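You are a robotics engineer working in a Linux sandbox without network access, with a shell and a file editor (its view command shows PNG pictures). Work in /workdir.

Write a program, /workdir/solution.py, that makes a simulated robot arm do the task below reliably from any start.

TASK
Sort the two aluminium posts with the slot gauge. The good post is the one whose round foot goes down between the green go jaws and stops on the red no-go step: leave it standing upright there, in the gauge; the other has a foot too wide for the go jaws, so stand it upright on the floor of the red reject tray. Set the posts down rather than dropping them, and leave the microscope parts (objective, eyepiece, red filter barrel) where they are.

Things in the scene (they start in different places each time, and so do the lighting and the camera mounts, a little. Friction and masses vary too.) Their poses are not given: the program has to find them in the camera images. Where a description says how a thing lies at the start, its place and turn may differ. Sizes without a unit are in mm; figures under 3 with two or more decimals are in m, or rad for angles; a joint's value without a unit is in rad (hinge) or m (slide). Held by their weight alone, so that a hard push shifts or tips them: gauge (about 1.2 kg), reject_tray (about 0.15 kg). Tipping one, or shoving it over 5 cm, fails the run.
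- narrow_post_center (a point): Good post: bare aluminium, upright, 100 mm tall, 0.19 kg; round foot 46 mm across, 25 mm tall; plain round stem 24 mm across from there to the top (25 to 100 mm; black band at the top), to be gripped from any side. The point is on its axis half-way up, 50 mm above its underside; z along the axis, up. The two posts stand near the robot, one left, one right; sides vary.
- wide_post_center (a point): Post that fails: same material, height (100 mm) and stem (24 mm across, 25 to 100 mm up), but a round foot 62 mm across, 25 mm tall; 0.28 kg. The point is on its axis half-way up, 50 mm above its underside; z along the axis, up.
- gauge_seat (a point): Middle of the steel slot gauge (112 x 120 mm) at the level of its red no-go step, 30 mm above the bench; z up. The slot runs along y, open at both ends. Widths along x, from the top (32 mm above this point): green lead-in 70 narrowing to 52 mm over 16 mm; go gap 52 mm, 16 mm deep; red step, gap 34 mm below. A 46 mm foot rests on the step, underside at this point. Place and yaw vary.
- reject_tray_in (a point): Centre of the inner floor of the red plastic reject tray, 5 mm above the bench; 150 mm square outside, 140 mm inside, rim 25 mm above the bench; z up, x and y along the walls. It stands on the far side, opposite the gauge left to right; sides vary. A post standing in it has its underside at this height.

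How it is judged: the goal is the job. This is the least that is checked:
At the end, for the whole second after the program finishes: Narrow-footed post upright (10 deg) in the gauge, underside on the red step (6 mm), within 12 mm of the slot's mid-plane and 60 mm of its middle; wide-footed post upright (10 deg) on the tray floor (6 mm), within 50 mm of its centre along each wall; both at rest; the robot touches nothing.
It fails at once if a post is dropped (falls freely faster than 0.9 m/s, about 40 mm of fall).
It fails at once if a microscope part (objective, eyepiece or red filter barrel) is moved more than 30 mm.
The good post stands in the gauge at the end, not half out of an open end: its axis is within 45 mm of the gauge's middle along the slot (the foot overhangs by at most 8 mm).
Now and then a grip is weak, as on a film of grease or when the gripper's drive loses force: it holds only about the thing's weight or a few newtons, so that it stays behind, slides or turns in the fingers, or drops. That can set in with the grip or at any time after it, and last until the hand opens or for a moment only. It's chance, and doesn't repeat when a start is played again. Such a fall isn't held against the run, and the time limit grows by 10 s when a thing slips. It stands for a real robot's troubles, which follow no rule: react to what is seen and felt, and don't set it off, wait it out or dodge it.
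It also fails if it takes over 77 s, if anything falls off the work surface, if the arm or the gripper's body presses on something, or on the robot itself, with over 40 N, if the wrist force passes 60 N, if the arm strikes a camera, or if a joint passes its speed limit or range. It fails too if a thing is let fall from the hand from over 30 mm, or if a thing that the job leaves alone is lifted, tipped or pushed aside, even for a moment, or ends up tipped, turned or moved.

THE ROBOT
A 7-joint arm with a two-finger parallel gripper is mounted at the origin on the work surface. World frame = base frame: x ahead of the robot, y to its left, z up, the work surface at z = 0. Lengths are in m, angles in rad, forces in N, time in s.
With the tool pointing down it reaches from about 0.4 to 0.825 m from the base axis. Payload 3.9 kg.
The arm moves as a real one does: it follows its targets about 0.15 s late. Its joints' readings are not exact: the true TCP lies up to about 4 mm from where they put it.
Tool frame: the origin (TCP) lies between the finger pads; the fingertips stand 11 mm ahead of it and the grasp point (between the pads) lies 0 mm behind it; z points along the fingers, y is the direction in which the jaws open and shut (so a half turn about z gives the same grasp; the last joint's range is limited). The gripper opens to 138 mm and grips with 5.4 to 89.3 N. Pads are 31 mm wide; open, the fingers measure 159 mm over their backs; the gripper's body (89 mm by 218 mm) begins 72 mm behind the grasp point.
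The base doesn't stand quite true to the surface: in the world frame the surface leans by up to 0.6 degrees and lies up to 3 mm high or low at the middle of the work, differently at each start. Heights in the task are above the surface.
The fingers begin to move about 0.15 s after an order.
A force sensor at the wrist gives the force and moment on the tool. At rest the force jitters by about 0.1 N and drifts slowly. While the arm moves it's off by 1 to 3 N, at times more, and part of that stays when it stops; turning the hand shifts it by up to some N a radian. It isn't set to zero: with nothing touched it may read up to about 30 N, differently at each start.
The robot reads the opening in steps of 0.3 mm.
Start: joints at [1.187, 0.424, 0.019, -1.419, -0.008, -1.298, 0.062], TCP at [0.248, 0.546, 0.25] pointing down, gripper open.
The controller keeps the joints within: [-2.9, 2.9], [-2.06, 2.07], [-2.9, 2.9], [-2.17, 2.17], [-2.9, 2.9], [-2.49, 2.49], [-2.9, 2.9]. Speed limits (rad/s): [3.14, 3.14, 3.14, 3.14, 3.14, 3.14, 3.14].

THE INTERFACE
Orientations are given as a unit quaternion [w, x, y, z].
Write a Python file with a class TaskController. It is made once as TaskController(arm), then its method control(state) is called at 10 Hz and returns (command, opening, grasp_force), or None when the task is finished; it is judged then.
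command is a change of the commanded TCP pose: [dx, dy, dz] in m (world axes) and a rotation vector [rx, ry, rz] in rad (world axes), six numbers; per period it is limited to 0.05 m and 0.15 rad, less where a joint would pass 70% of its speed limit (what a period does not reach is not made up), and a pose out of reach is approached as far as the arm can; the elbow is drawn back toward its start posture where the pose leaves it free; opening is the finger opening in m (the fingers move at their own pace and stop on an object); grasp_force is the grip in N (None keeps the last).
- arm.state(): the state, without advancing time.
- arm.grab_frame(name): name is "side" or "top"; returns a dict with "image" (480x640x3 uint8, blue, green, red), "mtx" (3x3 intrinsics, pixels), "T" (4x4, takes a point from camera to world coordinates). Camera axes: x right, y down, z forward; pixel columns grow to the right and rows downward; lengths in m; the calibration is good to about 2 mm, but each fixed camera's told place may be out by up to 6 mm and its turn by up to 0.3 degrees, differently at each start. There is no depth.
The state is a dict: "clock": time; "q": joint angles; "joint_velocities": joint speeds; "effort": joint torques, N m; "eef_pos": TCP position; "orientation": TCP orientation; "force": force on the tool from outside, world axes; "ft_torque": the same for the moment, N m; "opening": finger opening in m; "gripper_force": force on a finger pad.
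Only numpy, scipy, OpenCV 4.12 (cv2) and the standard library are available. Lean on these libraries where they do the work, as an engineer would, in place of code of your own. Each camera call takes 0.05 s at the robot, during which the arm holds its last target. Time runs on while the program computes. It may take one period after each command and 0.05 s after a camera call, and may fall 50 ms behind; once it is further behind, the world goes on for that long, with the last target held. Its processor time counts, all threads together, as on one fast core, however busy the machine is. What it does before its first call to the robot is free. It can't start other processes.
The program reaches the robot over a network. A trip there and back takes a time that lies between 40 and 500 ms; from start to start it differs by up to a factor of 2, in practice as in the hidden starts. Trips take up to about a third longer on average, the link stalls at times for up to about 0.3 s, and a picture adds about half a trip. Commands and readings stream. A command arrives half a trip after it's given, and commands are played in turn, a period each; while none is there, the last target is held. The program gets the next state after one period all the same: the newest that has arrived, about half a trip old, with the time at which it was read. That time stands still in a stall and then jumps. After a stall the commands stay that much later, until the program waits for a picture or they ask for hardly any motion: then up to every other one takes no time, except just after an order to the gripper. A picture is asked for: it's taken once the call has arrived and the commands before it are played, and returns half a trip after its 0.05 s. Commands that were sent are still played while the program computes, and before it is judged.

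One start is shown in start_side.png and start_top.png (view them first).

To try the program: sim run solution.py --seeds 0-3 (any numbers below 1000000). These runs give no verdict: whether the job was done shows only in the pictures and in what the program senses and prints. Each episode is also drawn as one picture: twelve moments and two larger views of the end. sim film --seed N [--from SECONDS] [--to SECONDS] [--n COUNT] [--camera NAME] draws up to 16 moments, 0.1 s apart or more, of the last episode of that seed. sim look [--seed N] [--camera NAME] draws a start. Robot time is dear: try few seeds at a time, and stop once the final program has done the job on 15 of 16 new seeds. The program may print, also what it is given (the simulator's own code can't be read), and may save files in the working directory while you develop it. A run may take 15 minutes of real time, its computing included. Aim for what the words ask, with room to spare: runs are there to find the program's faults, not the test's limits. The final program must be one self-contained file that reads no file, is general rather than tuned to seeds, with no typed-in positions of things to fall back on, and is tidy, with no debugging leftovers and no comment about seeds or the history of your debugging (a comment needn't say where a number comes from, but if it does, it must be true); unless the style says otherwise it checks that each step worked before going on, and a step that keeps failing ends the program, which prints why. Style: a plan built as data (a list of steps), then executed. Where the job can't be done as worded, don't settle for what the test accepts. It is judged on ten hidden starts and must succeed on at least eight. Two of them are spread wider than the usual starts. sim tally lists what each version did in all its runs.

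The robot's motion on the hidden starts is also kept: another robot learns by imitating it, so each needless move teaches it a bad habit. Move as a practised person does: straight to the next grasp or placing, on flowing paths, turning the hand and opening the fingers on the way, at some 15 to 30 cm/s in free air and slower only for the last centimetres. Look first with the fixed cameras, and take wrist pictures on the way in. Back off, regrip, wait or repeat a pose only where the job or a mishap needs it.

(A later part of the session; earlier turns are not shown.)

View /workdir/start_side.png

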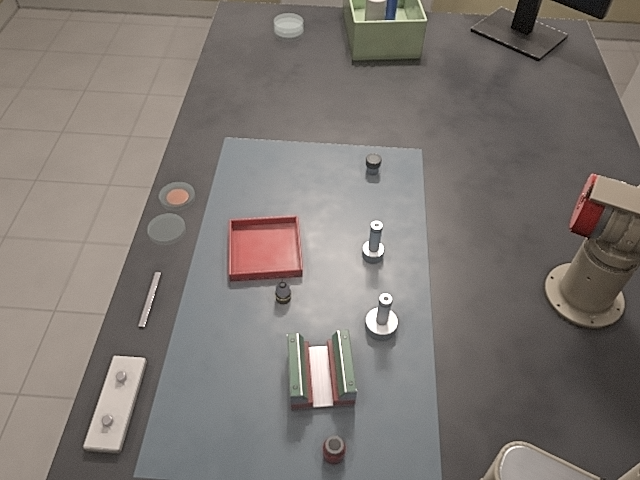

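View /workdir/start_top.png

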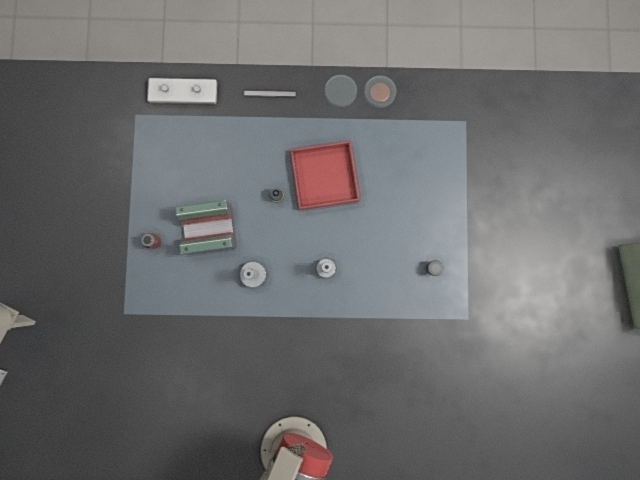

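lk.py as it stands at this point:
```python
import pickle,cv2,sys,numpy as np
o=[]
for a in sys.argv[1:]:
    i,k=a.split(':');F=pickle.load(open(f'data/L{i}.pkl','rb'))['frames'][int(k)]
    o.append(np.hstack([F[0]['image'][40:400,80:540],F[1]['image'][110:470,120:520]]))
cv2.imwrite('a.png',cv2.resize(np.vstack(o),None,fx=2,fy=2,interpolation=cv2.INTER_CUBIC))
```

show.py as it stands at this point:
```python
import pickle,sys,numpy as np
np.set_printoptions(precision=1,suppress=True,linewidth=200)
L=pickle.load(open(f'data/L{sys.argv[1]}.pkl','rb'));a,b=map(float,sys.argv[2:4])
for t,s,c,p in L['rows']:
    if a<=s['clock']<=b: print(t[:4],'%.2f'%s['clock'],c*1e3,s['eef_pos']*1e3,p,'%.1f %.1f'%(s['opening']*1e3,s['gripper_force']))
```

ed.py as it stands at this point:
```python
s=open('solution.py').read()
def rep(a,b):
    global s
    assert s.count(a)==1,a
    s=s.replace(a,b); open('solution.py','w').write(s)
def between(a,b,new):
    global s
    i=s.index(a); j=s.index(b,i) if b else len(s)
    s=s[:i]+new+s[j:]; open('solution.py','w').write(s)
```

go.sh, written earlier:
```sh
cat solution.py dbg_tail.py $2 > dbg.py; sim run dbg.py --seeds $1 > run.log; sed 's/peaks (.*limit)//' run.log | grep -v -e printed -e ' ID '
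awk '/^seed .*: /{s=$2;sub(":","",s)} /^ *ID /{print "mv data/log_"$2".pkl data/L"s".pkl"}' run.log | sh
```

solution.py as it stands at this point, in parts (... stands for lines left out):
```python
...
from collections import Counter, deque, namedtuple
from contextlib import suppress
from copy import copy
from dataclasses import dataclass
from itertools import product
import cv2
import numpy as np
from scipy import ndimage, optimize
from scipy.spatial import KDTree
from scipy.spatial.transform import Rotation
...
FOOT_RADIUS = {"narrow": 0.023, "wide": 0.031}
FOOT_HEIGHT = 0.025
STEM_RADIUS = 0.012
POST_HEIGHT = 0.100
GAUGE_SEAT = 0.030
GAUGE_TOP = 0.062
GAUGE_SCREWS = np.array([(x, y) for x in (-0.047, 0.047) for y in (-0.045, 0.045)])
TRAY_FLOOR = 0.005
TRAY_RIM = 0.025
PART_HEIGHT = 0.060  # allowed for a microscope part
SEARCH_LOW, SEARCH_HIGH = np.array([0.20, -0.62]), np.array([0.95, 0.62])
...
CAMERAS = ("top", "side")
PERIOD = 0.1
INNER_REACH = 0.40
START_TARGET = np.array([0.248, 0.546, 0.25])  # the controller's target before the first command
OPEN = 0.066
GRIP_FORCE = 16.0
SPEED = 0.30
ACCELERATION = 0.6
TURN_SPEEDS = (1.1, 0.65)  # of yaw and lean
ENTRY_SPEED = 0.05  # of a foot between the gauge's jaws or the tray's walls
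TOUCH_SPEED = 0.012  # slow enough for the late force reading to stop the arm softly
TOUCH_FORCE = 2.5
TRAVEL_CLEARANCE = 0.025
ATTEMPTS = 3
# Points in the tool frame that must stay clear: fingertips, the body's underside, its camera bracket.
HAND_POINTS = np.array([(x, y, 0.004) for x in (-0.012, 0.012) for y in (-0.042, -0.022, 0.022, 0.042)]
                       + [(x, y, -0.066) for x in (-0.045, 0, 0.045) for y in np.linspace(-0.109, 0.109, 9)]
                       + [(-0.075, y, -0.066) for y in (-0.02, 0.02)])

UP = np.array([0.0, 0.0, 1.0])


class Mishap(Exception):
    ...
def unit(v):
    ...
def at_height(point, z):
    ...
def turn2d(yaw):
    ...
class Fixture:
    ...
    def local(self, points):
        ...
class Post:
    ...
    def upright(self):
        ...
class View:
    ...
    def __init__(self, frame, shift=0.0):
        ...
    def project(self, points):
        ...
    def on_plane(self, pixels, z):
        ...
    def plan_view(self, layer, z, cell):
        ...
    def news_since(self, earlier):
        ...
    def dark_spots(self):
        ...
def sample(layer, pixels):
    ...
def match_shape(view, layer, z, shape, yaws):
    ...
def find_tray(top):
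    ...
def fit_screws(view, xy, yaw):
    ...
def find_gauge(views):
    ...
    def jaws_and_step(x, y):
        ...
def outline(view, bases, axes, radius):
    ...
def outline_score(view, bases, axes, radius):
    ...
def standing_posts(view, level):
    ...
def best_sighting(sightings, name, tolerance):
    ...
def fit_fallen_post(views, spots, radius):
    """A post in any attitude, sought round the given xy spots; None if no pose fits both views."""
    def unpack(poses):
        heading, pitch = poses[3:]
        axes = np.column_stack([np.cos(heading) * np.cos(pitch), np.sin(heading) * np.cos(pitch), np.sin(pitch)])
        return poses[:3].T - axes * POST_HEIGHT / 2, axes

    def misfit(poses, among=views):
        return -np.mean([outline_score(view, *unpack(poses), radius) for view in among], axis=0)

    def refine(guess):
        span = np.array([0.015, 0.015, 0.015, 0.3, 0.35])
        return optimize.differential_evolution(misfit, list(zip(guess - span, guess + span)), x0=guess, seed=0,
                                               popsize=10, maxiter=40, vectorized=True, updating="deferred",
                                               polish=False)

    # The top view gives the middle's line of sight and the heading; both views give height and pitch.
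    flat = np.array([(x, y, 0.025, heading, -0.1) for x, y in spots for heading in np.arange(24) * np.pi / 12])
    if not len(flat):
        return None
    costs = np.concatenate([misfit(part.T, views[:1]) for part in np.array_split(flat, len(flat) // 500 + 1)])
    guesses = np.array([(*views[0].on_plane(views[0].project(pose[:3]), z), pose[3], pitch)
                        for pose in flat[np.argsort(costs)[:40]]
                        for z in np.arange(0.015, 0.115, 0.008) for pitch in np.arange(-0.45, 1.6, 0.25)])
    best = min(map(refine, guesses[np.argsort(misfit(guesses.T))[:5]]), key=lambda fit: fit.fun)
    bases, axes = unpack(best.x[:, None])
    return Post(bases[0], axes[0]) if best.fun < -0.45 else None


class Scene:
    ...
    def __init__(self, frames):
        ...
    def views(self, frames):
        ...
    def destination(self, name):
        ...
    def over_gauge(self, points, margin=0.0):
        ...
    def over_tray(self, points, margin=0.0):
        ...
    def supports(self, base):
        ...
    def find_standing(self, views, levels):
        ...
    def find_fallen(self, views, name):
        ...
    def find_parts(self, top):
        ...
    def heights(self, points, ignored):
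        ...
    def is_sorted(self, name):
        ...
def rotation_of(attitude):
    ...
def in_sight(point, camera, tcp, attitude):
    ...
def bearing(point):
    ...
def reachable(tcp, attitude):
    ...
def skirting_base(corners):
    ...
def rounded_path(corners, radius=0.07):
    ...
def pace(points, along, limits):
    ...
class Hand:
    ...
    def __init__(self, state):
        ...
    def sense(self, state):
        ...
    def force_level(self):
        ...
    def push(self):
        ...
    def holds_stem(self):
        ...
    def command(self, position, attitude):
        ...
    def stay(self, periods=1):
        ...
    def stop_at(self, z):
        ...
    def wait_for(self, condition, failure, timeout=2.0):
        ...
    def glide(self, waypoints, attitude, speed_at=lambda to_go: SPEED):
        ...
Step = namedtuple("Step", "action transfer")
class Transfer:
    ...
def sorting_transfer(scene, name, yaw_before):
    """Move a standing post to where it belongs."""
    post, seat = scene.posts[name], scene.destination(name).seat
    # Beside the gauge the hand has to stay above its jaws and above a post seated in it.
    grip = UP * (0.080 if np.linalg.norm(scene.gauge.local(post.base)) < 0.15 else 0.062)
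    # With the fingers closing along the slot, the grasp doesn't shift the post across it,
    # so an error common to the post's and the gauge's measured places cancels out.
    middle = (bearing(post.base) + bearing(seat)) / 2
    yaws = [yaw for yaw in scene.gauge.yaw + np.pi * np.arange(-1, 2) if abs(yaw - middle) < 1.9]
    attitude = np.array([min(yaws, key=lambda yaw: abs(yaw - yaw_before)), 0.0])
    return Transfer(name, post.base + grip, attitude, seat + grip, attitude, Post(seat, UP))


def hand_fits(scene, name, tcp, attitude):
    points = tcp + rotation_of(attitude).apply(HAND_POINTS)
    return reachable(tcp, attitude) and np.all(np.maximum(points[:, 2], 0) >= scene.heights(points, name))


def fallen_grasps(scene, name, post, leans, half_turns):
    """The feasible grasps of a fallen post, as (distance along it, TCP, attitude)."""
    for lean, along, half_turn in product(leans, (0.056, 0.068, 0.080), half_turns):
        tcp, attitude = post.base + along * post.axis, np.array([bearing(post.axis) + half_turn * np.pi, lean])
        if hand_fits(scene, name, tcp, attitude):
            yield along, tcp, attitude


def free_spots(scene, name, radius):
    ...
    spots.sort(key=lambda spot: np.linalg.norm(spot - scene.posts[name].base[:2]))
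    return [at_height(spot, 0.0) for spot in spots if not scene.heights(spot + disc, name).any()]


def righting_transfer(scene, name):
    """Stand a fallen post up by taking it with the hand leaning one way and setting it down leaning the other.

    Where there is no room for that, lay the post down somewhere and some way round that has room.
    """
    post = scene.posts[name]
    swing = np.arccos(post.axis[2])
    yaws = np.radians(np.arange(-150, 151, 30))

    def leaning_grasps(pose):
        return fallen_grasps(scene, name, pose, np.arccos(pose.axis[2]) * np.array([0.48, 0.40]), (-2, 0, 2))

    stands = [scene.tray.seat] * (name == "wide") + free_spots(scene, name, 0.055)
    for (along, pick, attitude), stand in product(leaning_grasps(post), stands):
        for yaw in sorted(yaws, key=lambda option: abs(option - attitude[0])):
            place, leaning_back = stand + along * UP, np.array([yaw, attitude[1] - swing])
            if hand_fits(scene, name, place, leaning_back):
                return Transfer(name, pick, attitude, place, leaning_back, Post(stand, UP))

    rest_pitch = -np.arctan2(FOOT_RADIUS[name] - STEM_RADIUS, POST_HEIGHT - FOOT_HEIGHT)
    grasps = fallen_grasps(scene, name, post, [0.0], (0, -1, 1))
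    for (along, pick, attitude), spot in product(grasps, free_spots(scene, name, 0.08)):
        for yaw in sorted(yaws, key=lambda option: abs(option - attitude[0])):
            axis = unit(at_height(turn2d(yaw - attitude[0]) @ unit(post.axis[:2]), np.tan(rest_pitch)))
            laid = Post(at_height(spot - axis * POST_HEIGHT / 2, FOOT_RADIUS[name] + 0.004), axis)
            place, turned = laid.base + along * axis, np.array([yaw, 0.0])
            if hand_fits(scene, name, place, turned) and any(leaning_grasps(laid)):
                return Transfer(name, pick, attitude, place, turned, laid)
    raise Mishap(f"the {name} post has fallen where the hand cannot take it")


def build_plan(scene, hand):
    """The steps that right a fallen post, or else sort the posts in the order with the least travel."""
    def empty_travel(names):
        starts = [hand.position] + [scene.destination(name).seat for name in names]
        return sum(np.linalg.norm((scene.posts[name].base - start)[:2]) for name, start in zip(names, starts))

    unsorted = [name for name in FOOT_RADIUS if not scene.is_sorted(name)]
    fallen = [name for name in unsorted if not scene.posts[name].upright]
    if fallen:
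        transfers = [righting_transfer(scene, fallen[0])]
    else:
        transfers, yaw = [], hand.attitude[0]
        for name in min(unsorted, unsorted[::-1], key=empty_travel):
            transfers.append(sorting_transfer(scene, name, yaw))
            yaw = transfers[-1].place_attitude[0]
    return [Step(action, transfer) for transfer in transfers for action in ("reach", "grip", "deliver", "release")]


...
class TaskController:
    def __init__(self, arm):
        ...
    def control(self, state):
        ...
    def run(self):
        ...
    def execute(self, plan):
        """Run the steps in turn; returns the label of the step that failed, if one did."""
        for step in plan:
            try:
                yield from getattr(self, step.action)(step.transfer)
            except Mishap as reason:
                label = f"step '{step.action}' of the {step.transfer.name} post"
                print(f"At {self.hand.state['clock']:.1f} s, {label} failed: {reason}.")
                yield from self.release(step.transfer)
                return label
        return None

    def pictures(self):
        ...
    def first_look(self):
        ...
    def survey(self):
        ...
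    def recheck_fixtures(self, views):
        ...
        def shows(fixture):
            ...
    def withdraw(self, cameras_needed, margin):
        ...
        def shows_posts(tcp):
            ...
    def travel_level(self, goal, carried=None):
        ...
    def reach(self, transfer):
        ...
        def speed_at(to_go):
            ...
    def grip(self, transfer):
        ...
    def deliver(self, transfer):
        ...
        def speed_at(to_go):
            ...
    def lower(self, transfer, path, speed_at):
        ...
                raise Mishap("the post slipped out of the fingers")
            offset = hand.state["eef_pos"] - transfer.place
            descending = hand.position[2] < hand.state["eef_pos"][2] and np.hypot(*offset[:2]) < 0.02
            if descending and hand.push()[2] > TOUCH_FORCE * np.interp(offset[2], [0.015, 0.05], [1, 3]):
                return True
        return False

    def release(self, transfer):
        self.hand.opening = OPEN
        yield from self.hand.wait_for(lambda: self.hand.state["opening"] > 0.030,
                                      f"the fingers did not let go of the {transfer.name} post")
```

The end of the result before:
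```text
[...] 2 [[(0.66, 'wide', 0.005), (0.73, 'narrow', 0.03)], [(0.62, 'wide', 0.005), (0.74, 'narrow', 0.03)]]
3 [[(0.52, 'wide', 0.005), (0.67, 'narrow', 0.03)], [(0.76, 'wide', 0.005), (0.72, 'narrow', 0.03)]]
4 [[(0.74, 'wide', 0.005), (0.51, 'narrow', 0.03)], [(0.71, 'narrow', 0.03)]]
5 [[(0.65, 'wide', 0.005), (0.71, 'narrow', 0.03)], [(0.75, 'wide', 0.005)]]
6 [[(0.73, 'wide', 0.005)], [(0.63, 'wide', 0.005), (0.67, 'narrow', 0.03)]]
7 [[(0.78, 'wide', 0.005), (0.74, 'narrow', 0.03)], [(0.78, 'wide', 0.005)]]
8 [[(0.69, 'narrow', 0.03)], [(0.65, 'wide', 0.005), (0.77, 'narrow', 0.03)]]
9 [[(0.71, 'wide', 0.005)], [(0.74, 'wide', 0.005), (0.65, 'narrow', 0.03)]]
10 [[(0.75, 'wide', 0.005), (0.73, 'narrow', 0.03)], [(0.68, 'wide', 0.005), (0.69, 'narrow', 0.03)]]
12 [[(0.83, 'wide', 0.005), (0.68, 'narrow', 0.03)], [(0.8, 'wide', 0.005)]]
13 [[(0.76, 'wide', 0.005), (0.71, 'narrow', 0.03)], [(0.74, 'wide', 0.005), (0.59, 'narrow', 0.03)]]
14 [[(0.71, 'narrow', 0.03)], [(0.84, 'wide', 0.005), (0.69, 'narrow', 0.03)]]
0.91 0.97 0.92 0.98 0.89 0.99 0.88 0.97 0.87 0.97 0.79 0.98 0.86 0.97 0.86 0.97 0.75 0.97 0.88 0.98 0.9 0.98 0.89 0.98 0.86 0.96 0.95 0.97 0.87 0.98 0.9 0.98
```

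```bash
cd /workdir; python3 - <<'E'
import pickle
exec(open('solution.py').read().replace('if best.fun < -0.45','if print(best.fun,len(spots)) or 1'))
L=pickle.load(open('data/L14.pkl','rb'));S=Scene(L['frames'][0]);V=S.views(L['frames'][2])
print(S.find_fallen(V,'narrow'));S.posts['narrow'].base=np.array([.52,.06,0]);print(S.find_fallen(V,'narrow'))
E
sh go.sh 11 inj.py; sh go.sh 15-18 inj.py
```

```text
-0.31712227914717217 500
Post(base=array([0.36134157, 0.35472841, 0.03057528]), axis=array([-0.44455979,  0.89050701,  0.096767  ]))
-0.5778496315564066 500
Post(base=array([0.53002654, 0.07763852, 0.0321405 ]), axis=array([0.99399536, 0.09184964, 0.05947165]))
seed 11: ran (35.02 s, 1.38 s of it while the program computed)
  : {'wrist_N': 13.31, 'joint_speed': 0.38}
    At 5.9 s, step 'deliver' of the wide post failed: the post slipped out of the fingers.
      fallen Post(base=array([0.423, 0.052, 0.034]), axis=array([-0.329,  0.908, -0.26 ]))
       [0.405 0.103 0.019] [1.918 0.88 ] [ 0.52  -0.244  0.061] [ 1.047 -0.954]
      wide t 22.3 off [ 0.4  1.  -2.5] push [-1.5  0.  10. ]
      narrow t 31.9 off [0.  0.5 0.3] push [-0.4  0.6 12.1]
    Done: the good post stands in the gauge and the other in the reject tray.
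    looks 5 {'narrow': [-0.7, -2.8], 'wide': [-1.3, -0.8]}
seed 11 drawn, picture: /workdir/pics/film_37_11.png
1 run
seed 15: ran (12.43 s, 1.34 s of it while the program computed)
  : {'wrist_N': 4.52, 'joint_speed': 0.21}
    At 5.8 s, step 'deliver' of the wide post failed: the post slipped out of the fingers.
      fallen Post(base=array([ 0.547, -0.012,  0.038]), axis=array([ 0.363,  0.898, -0.25 ]))
    Stopped: the wide post has fallen where the hand cannot take it.
    looks 3 {'narrow': [215.5, -530.3], 'wide': [7.4, 148.6]}
seed 16: ran (13.06 s, 1.41 s of it while the program computed)
  : {'wrist_N': 8.86, 'joint_speed': 0.26}
    At 6.0 s, step 'deliver' of the wide post failed: the post slipped out of the fingers.
      fallen Post(base=array([0.545, 0.09 , 0.033]), axis=array([ 0.5  ,  0.797, -0.34 ]))
    Stopped: the wide post has fallen where the hand cannot take it.
    looks 3 {'narrow': [-110.6, 501.4], 'wide': [-154.2, 18.8]}
seed 17: ran (38.27 s, 1.49 s of it while the program computed)
  : {'wrist_N': 14.44, 'joint_speed': 0.31}
    At 5.2 s, step 'deliver' of the narrow post failed: the post slipped out of the fingers.
      fallen Post(base=array([0.508, 0.095, 0.021]), axis=array([-0.298, -0.948, -0.115]))
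       [0.487 0.03  0.014] [-1.876  0.674] [0.51  0.103 0.068] [-1.047 -1.011]
      narrow t 19.1 off [ 0.6 -0.3  8. ] push [-0.8  0.7  6.9]
      narrow t 27.9 off [0.1 0.4 0.8] push [-0.6  0.2  9.7]
      wide t 34.8 off [ 0.   0.7 -0.7] push [-2.   2.  11.6]
    Done: the good post stands in the gauge and the other in the reject tray.
    looks 5 {'narrow': [2.4, -1.7], 'wide': [0.7, -1.9]}
seed 18: ran (52.48 s, 5.92 s of it while the program computed)
  : {'wrist_N': 5.2, 'joint_speed': 0.34}
    At 6.1 s, step 'deliver' of the wide post failed: the post slipped out of the fingers.
      fallen Post(base=array([0.594, 0.324, 0.035]), axis=array([0.675, 0.738, 0.021]))
       [0.632 0.366 0.036] [0.83 0.  ] [0.666 0.141 0.021] [1.571 0.   ]
    At 16.9 s, step 'grip' of the wide post failed: the fingers have no firm hold on the stem.
      fallen Post(base=array([0.594, 0.325, 0.034]), axis=array([0.669, 0.742, 0.038]))
       [0.631 0.367 0.036] [0.837 0.   ] [0.666 0.141 0.021] [1.571 0.   ]
    At 26.7 s, step 'grip' of the wide post failed: the fingers have no firm hold on the stem.
      fallen Post(base=array([0.594, 0.325, 0.035]), axis=array([0.663, 0.748, 0.035]))
       [0.631 0.367 0.037] [0.845 0.   ] [0.666 0.141 0.021] [1.571 0.   ]
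    At 36.5 s, step 'grip' of the wide post failed: the fingers have no firm hold on the stem.
      fallen Post(base=array([0.593, 0.326, 0.035]), axis=array([0.673, 0.739, 0.034]))
       [0.631 0.367 0.037] [0.832 0.   ] [0.666 0.141 0.021] [1.571 0.   ]
    At 46.4 s, step 'grip' of the wide post failed: the fingers have no firm hold on the stem.
      fallen Post(base=array([0.593, 0.327, 0.035]), axis=array([0.666, 0.745, 0.041]))
       [0.63  0.368 0.037] [0.842 0.   ] [0.666 0.141 0.021] [1.571 0.   ]
    Stopped: step 'grip' of the wide post failed 4 times.
    looks 11 {'narrow': [-200.4, 104.9], 'wide': [34.8, 36.9]}
seed 15 drawn, picture: /workdir/pics/film_41_15.png
seed 16 drawn, picture: /workdir/pics/film_41_16.png
seed 17 drawn, picture: /workdir/pics/film_41_17.png
seed 18 drawn, picture: /workdir/pics/film_41_18.png
4 run
```

```bash
cd /workdir; python3 lk.py 15:2 16:2 18:2; python3 show.py 18 14.5 17
```

View /workdir/a.png

```text
reac 14.58 [632.  365.6  42.3] [632.2 365.6  46.2] [0.3 0.2 0.4] 66.0 0.0
reac 14.68 [632.  365.6  41.1] [632.  365.9  45.1] [-0.1  0.2 -0.4] 66.0 0.0
reac 14.78 [632.  365.6  39.9] [632.  366.   43.8] [-0.2 -0.  -0.3] 66.0 0.0
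reac 14.88 [632.  365.6  38.8] [631.9 366.   42.6] [ 0.1 -0.   0.1] 66.0 0.0
reac 14.97 [632.  365.6  37.6] [631.9 366.1  41.4] [-0.1 -0.1  0.2] 66.0 0.0
reac 15.08 [632.  365.6  36.8] [631.9 366.1  40.2] [ 0.1 -0.3  0.6] 66.0 0.0
reac 15.18 [632.  365.6  36.2] [631.9 366.1  39. ] [ 0.6 -0.  -0.2] 66.0 0.0
grip 15.28 [632.  365.6  36.2] [631.9 366.1  37.9] [ 0.3  0.1 -0.1] 66.0 0.0
grip 15.38 [632.  365.6  36.2] [631.9 366.1  36.9] [ 0.  -0.3 -0. ] 66.0 0.0
grip 15.47 [632.  365.6  36.2] [631.8 366.   36.2] [-0.3  0.1  0.3] 66.0 0.0
grip 15.58 [632.  365.6  36.2] [631.6 365.9  35.7] [0.1 0.  0.2] 62.9 0.0
grip 15.68 [632.  365.6  36.2] [631.3 365.8  35.4] [ 0.2  0.2 -0. ] 53.4 0.0
grip 15.78 [632.  365.6  36.2] [631.  365.6  35.2] [ 0.1  0.4 -0. ] 43.3 0.0
grip 15.88 [632.  365.6  36.2] [631.1 365.3  35. ] [ 0.5 -0.5  0.3] 33.9 7.8
grip 15.97 [632.  365.6  36.2] [631.  365.2  35. ] [0.6 0.4 0.6] 33.2 11.6
grip 16.08 [632.  365.6  36.2] [630.9 365.2  35. ] [1.3 0.8 1.3] 33.2 11.7
grip 16.18 [632.  365.6  36.2] [630.7 365.3  35. ] [1.5 0.8 1.8] 33.2 11.8
grip 16.27 [632.  365.6  36.2] [630.6 365.2  34.9] [1.  0.5 2.1] 33.2 11.7
grip 16.38 [632.  365.6  36.2] [630.7 365.3  34.9] [ 0.  -0.5  1.6] 33.2 11.3
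grip 16.48 [632.  365.6  36.2] [630.7 365.3  34.9] [-0.3 -0.4  0.7] 32.9 11.2
grip 16.57 [632.  365.6  36.2] [630.7 365.3  34.9] [-0.3 -0.6 -0. ] 32.9 11.2
grip 16.68 [632.  365.6  36.2] [630.7 365.3  35. ] [-0.4 -0.6 -0.7] 32.9 11.2
grip 16.77 [632.  365.6  36.2] [630.7 365.3  35. ] [-0.3 -0.5 -1.7] 32.9 11.2
surv 16.88 [632.  365.6  38.8] [630.7 365.3  35. ] [-0.2 -0.3 -2.1] 32.9 11.2
surv 16.98 [632.  365.6  46.6] [630.7 365.3  35. ] [-0.4 -0.1 -2.7] 32.9 11.1
```

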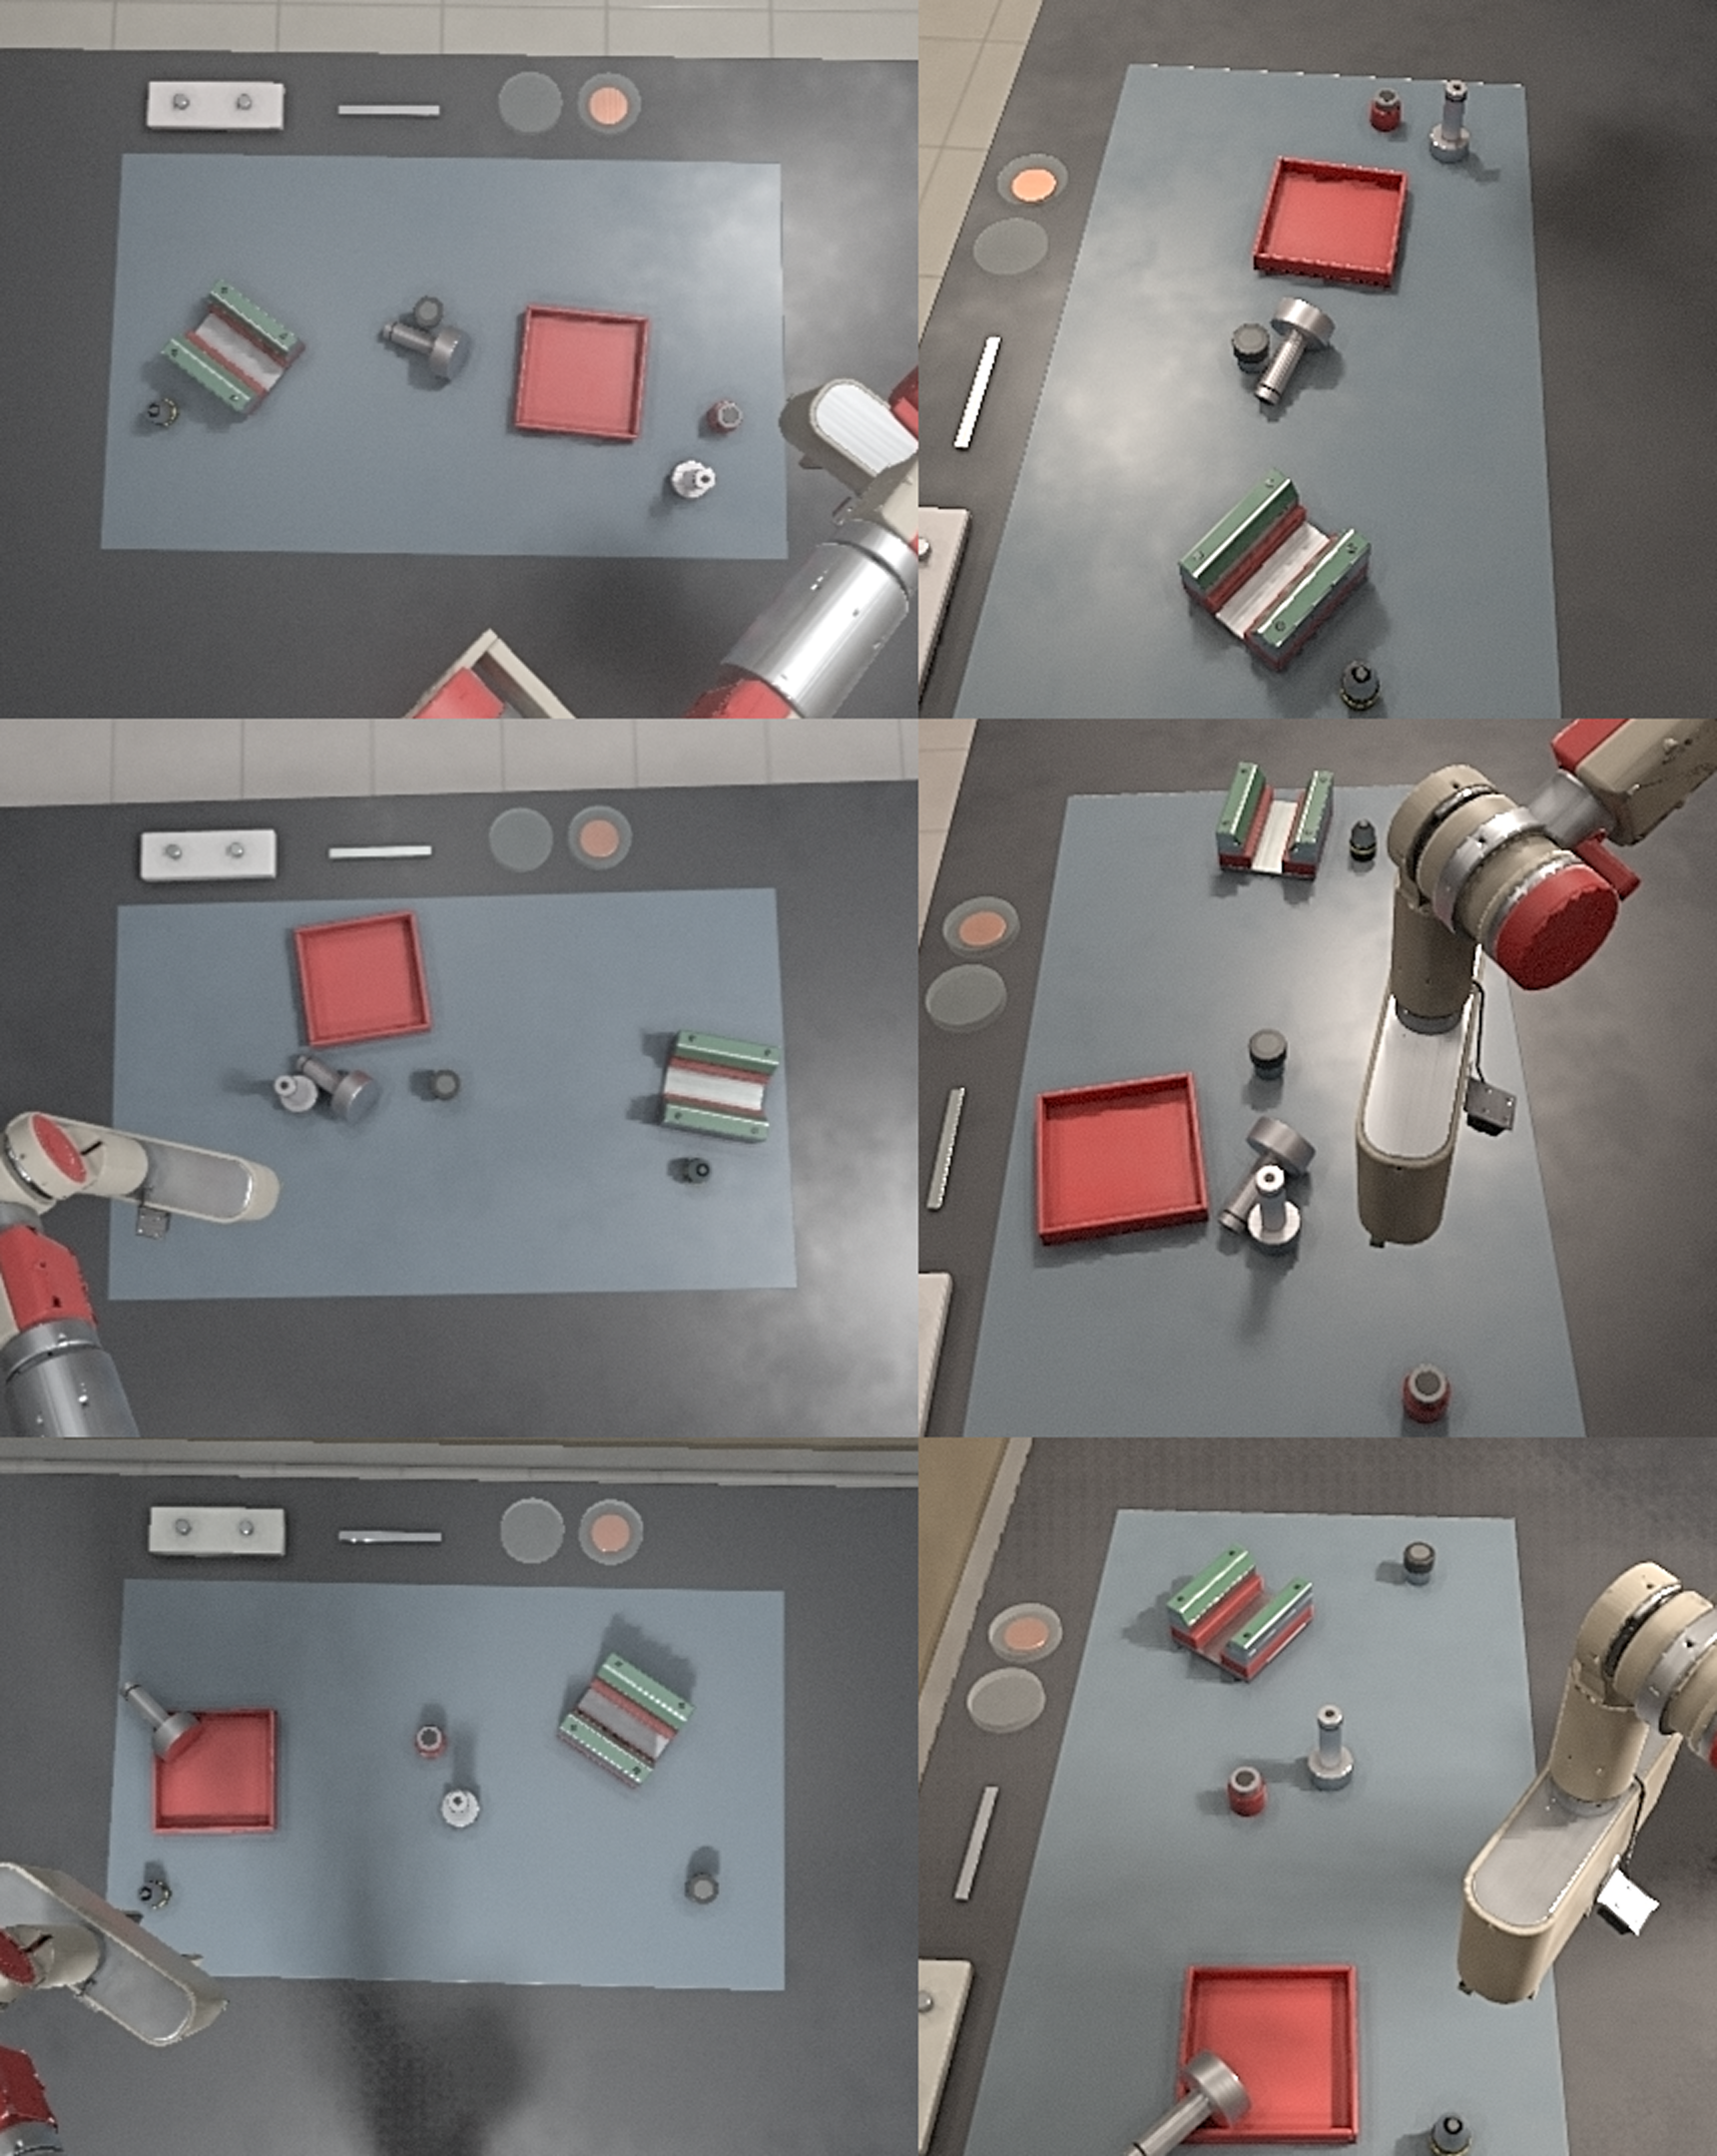

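```bash
cd /workdir; python3 - <<'E'
from ed import *
rep('[(x, y, 0.004) for x in (-0.012, 0.012) for y in (-0.042, -0.022, 0.022, 0.042)]','[(x, y, 0.014) for x in (-0.015, 0, 0.015) for y in np.linspace(-0.042, 0.042, 7)]')
rep('''def hand_fits(scene, name, tcp, attitude):
''','''def hand_fits(scene, name, tcp, attitude):
    """Whether the hand can take this pose clear of things; the bench and the tray's floor it feels for."""
''')
rep('np.maximum(points[:, 2], 0)','np.maximum(points[:, 2], TRAY_FLOOR)')
between('    for lean, along, half_turn in','        if hand_fits(scene, name, tcp','''    for lift, lean, along, half_turn in product((0.0, 0.005), leans, (0.056, 0.070, 0.084), half_turns):
        tcp = post.base + along * post.axis + lift * UP
        attitude = np.array([bearing(post.axis) + half_turn * np.pi, lean])
''')
between('    fallen = [name for name in unsorted','    return [Step(','''    standing = [name for name in unsorted if scene.posts[name].upright]
    rightings = (righting_transfer(scene, name) for name in unsorted if name not in standing)
    if righting := next(filter(None, rightings), None):
        transfers = [righting]
    else:
        transfers, yaw = [], hand.attitude[0]
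        for name in min(standing, standing[::-1], key=empty_travel):
            transfers.append(sorting_transfer(scene, name, yaw))
            yaw = transfers[-1].place_attitude[0]
    if unsorted and not transfers:
        raise Mishap(f"the {unsorted[0]} post has fallen where the hand cannot take it safely")
''')
rep('''    raise Mishap(f"the {name} post has fallen where the hand cannot take it")''','    return None')
rep('''    Where there is no room for that, lay the post down somewhere and some way round that has room.
''','''    Where there is no room for that, lay the post down somewhere that has room; None if that can't be done either.
''')
between('    def release(self',None,'''    def release(self, transfer):
        """Open the fingers and see that they have come away."""
        hand = self.hand
        hand.opening = OPEN
        clear = np.clip(hand.state["opening"] + 0.005, 0.030, OPEN - 0.005)
        yield from hand.wait_for(lambda: hand.state["opening"] > clear,
                                 f"the fingers did not let go of the {transfer.name} post")
''')
rep('''    return Transfer(name, post.base + grip''','''    return Transfer(name, post.base + grip''')
rep('''    def empty_travel(names):
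        starts =''','''    def empty_travel(names):
        if len(names) == 2 and np.linalg.norm(scene.destination(names[0]).local(scene.posts[names[1]].base)) < 0.09:
            return np.inf  # the second post stands where the first has to go
        starts =''')
E
sh go.sh 16 inj.py;  sh go.sh 18 inj.py
```

```text
seed 16: stopped at 10.57 s: the program stopped with an error, or used up its computing time (10.57 s, 0.18 s of it while the program computed)
  : {'wrist_N': 10.85, 'joint_speed': 0.26}
    Traceback (most recent call last):
      File "/workdir/dbg.py", line 861, in control
        r=super().control(st)
      File "/workdir/dbg.py", line 838, in control
        r=super().control(st)
      File "/workdir/dbg.py", line 624, in control
        return next(self.commands, None)
      File "/workdir/dbg.py", line 631, in run
        while plan := build_plan(self.scene, self.hand):
                      ~~~~~~~~~~^^^^^^^^^^^^^^^^^^^^^^^
      File "/workdir/dbg.py", line 601, in build_plan
        if righting := next(filter(None, rightings), None):
                       ~~~~^^^^^^^^^^^^^^^^^^^^^^^^^^^^^^^
      File "/workdir/dbg.py", line 600, in <genexpr>
        rightings = (righting_transfer(scene, name) for name in unsorted if name not in standing)
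                     ~~~~~~~~~~~~~~~~~^^^^^^^^^^^^^
      File "/workdir/dbg.py", line 855, in righting_transfer
        np.set_printoptions(precision=3,suppress=True); print('  fallen',s.posts[n]); t=_rt(s,n); print('  ',t.pick,t.pick_attitude,t.place,t.place_attitude); return t
                                                                                                             ^^^^^^
    AttributeError: 'NoneType' object has no attribute 'pick'
    At 6.1 s, step 'deliver' of the wide post failed: the post slipped out of the fingers.
      fallen Post(base=array([0.546, 0.085, 0.033]), axis=array([ 0.483,  0.816, -0.317]))
seed 16 drawn, picture: /workdir/pics/film_42_16.png
1 run
seed 18: ran (48.14 s, 2.65 s of it while the program computed)
  : {'wrist_N': 10.88, 'joint_speed': 0.4}
    At 6.3 s, step 'deliver' of the wide post failed: the post slipped out of the fingers.
      fallen Post(base=array([0.592, 0.319, 0.034]), axis=array([0.747, 0.663, 0.05 ]))
       [0.654 0.374 0.038] [0.726 0.   ] [0.666 0.168 0.014] [1.571 0.   ]
      wide t 19.5 off [-2.9 -1.4 15.8] push [-0.3 -0.3 -2.8]
      fallen Post(base=array([0.666, 0.094, 0.035]), axis=array([ 0.008,  0.967, -0.256]))
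       [0.667 0.148 0.021] [1.562 0.878] [0.556 0.284 0.061] [ 1.571 -0.951]
      wide t 34.8 off [-0.3  1.1  5. ] push [-2.1 -1.4  7.5]
      narrow t 45.0 off [-0.   0.4 -0. ] push [-0.4  0.6  8.3]
    Done: the good post stands in the gauge and the other in the reject tray.
    looks 7 {'narrow': [-0.0, 2.4], 'wide': [-0.1, -0.6]}
seed 18 drawn, picture: /workdir/pics/film_43_18.png
1 run
mv: cannot stat 'data/log_508281.pkl': No such file or directory
```

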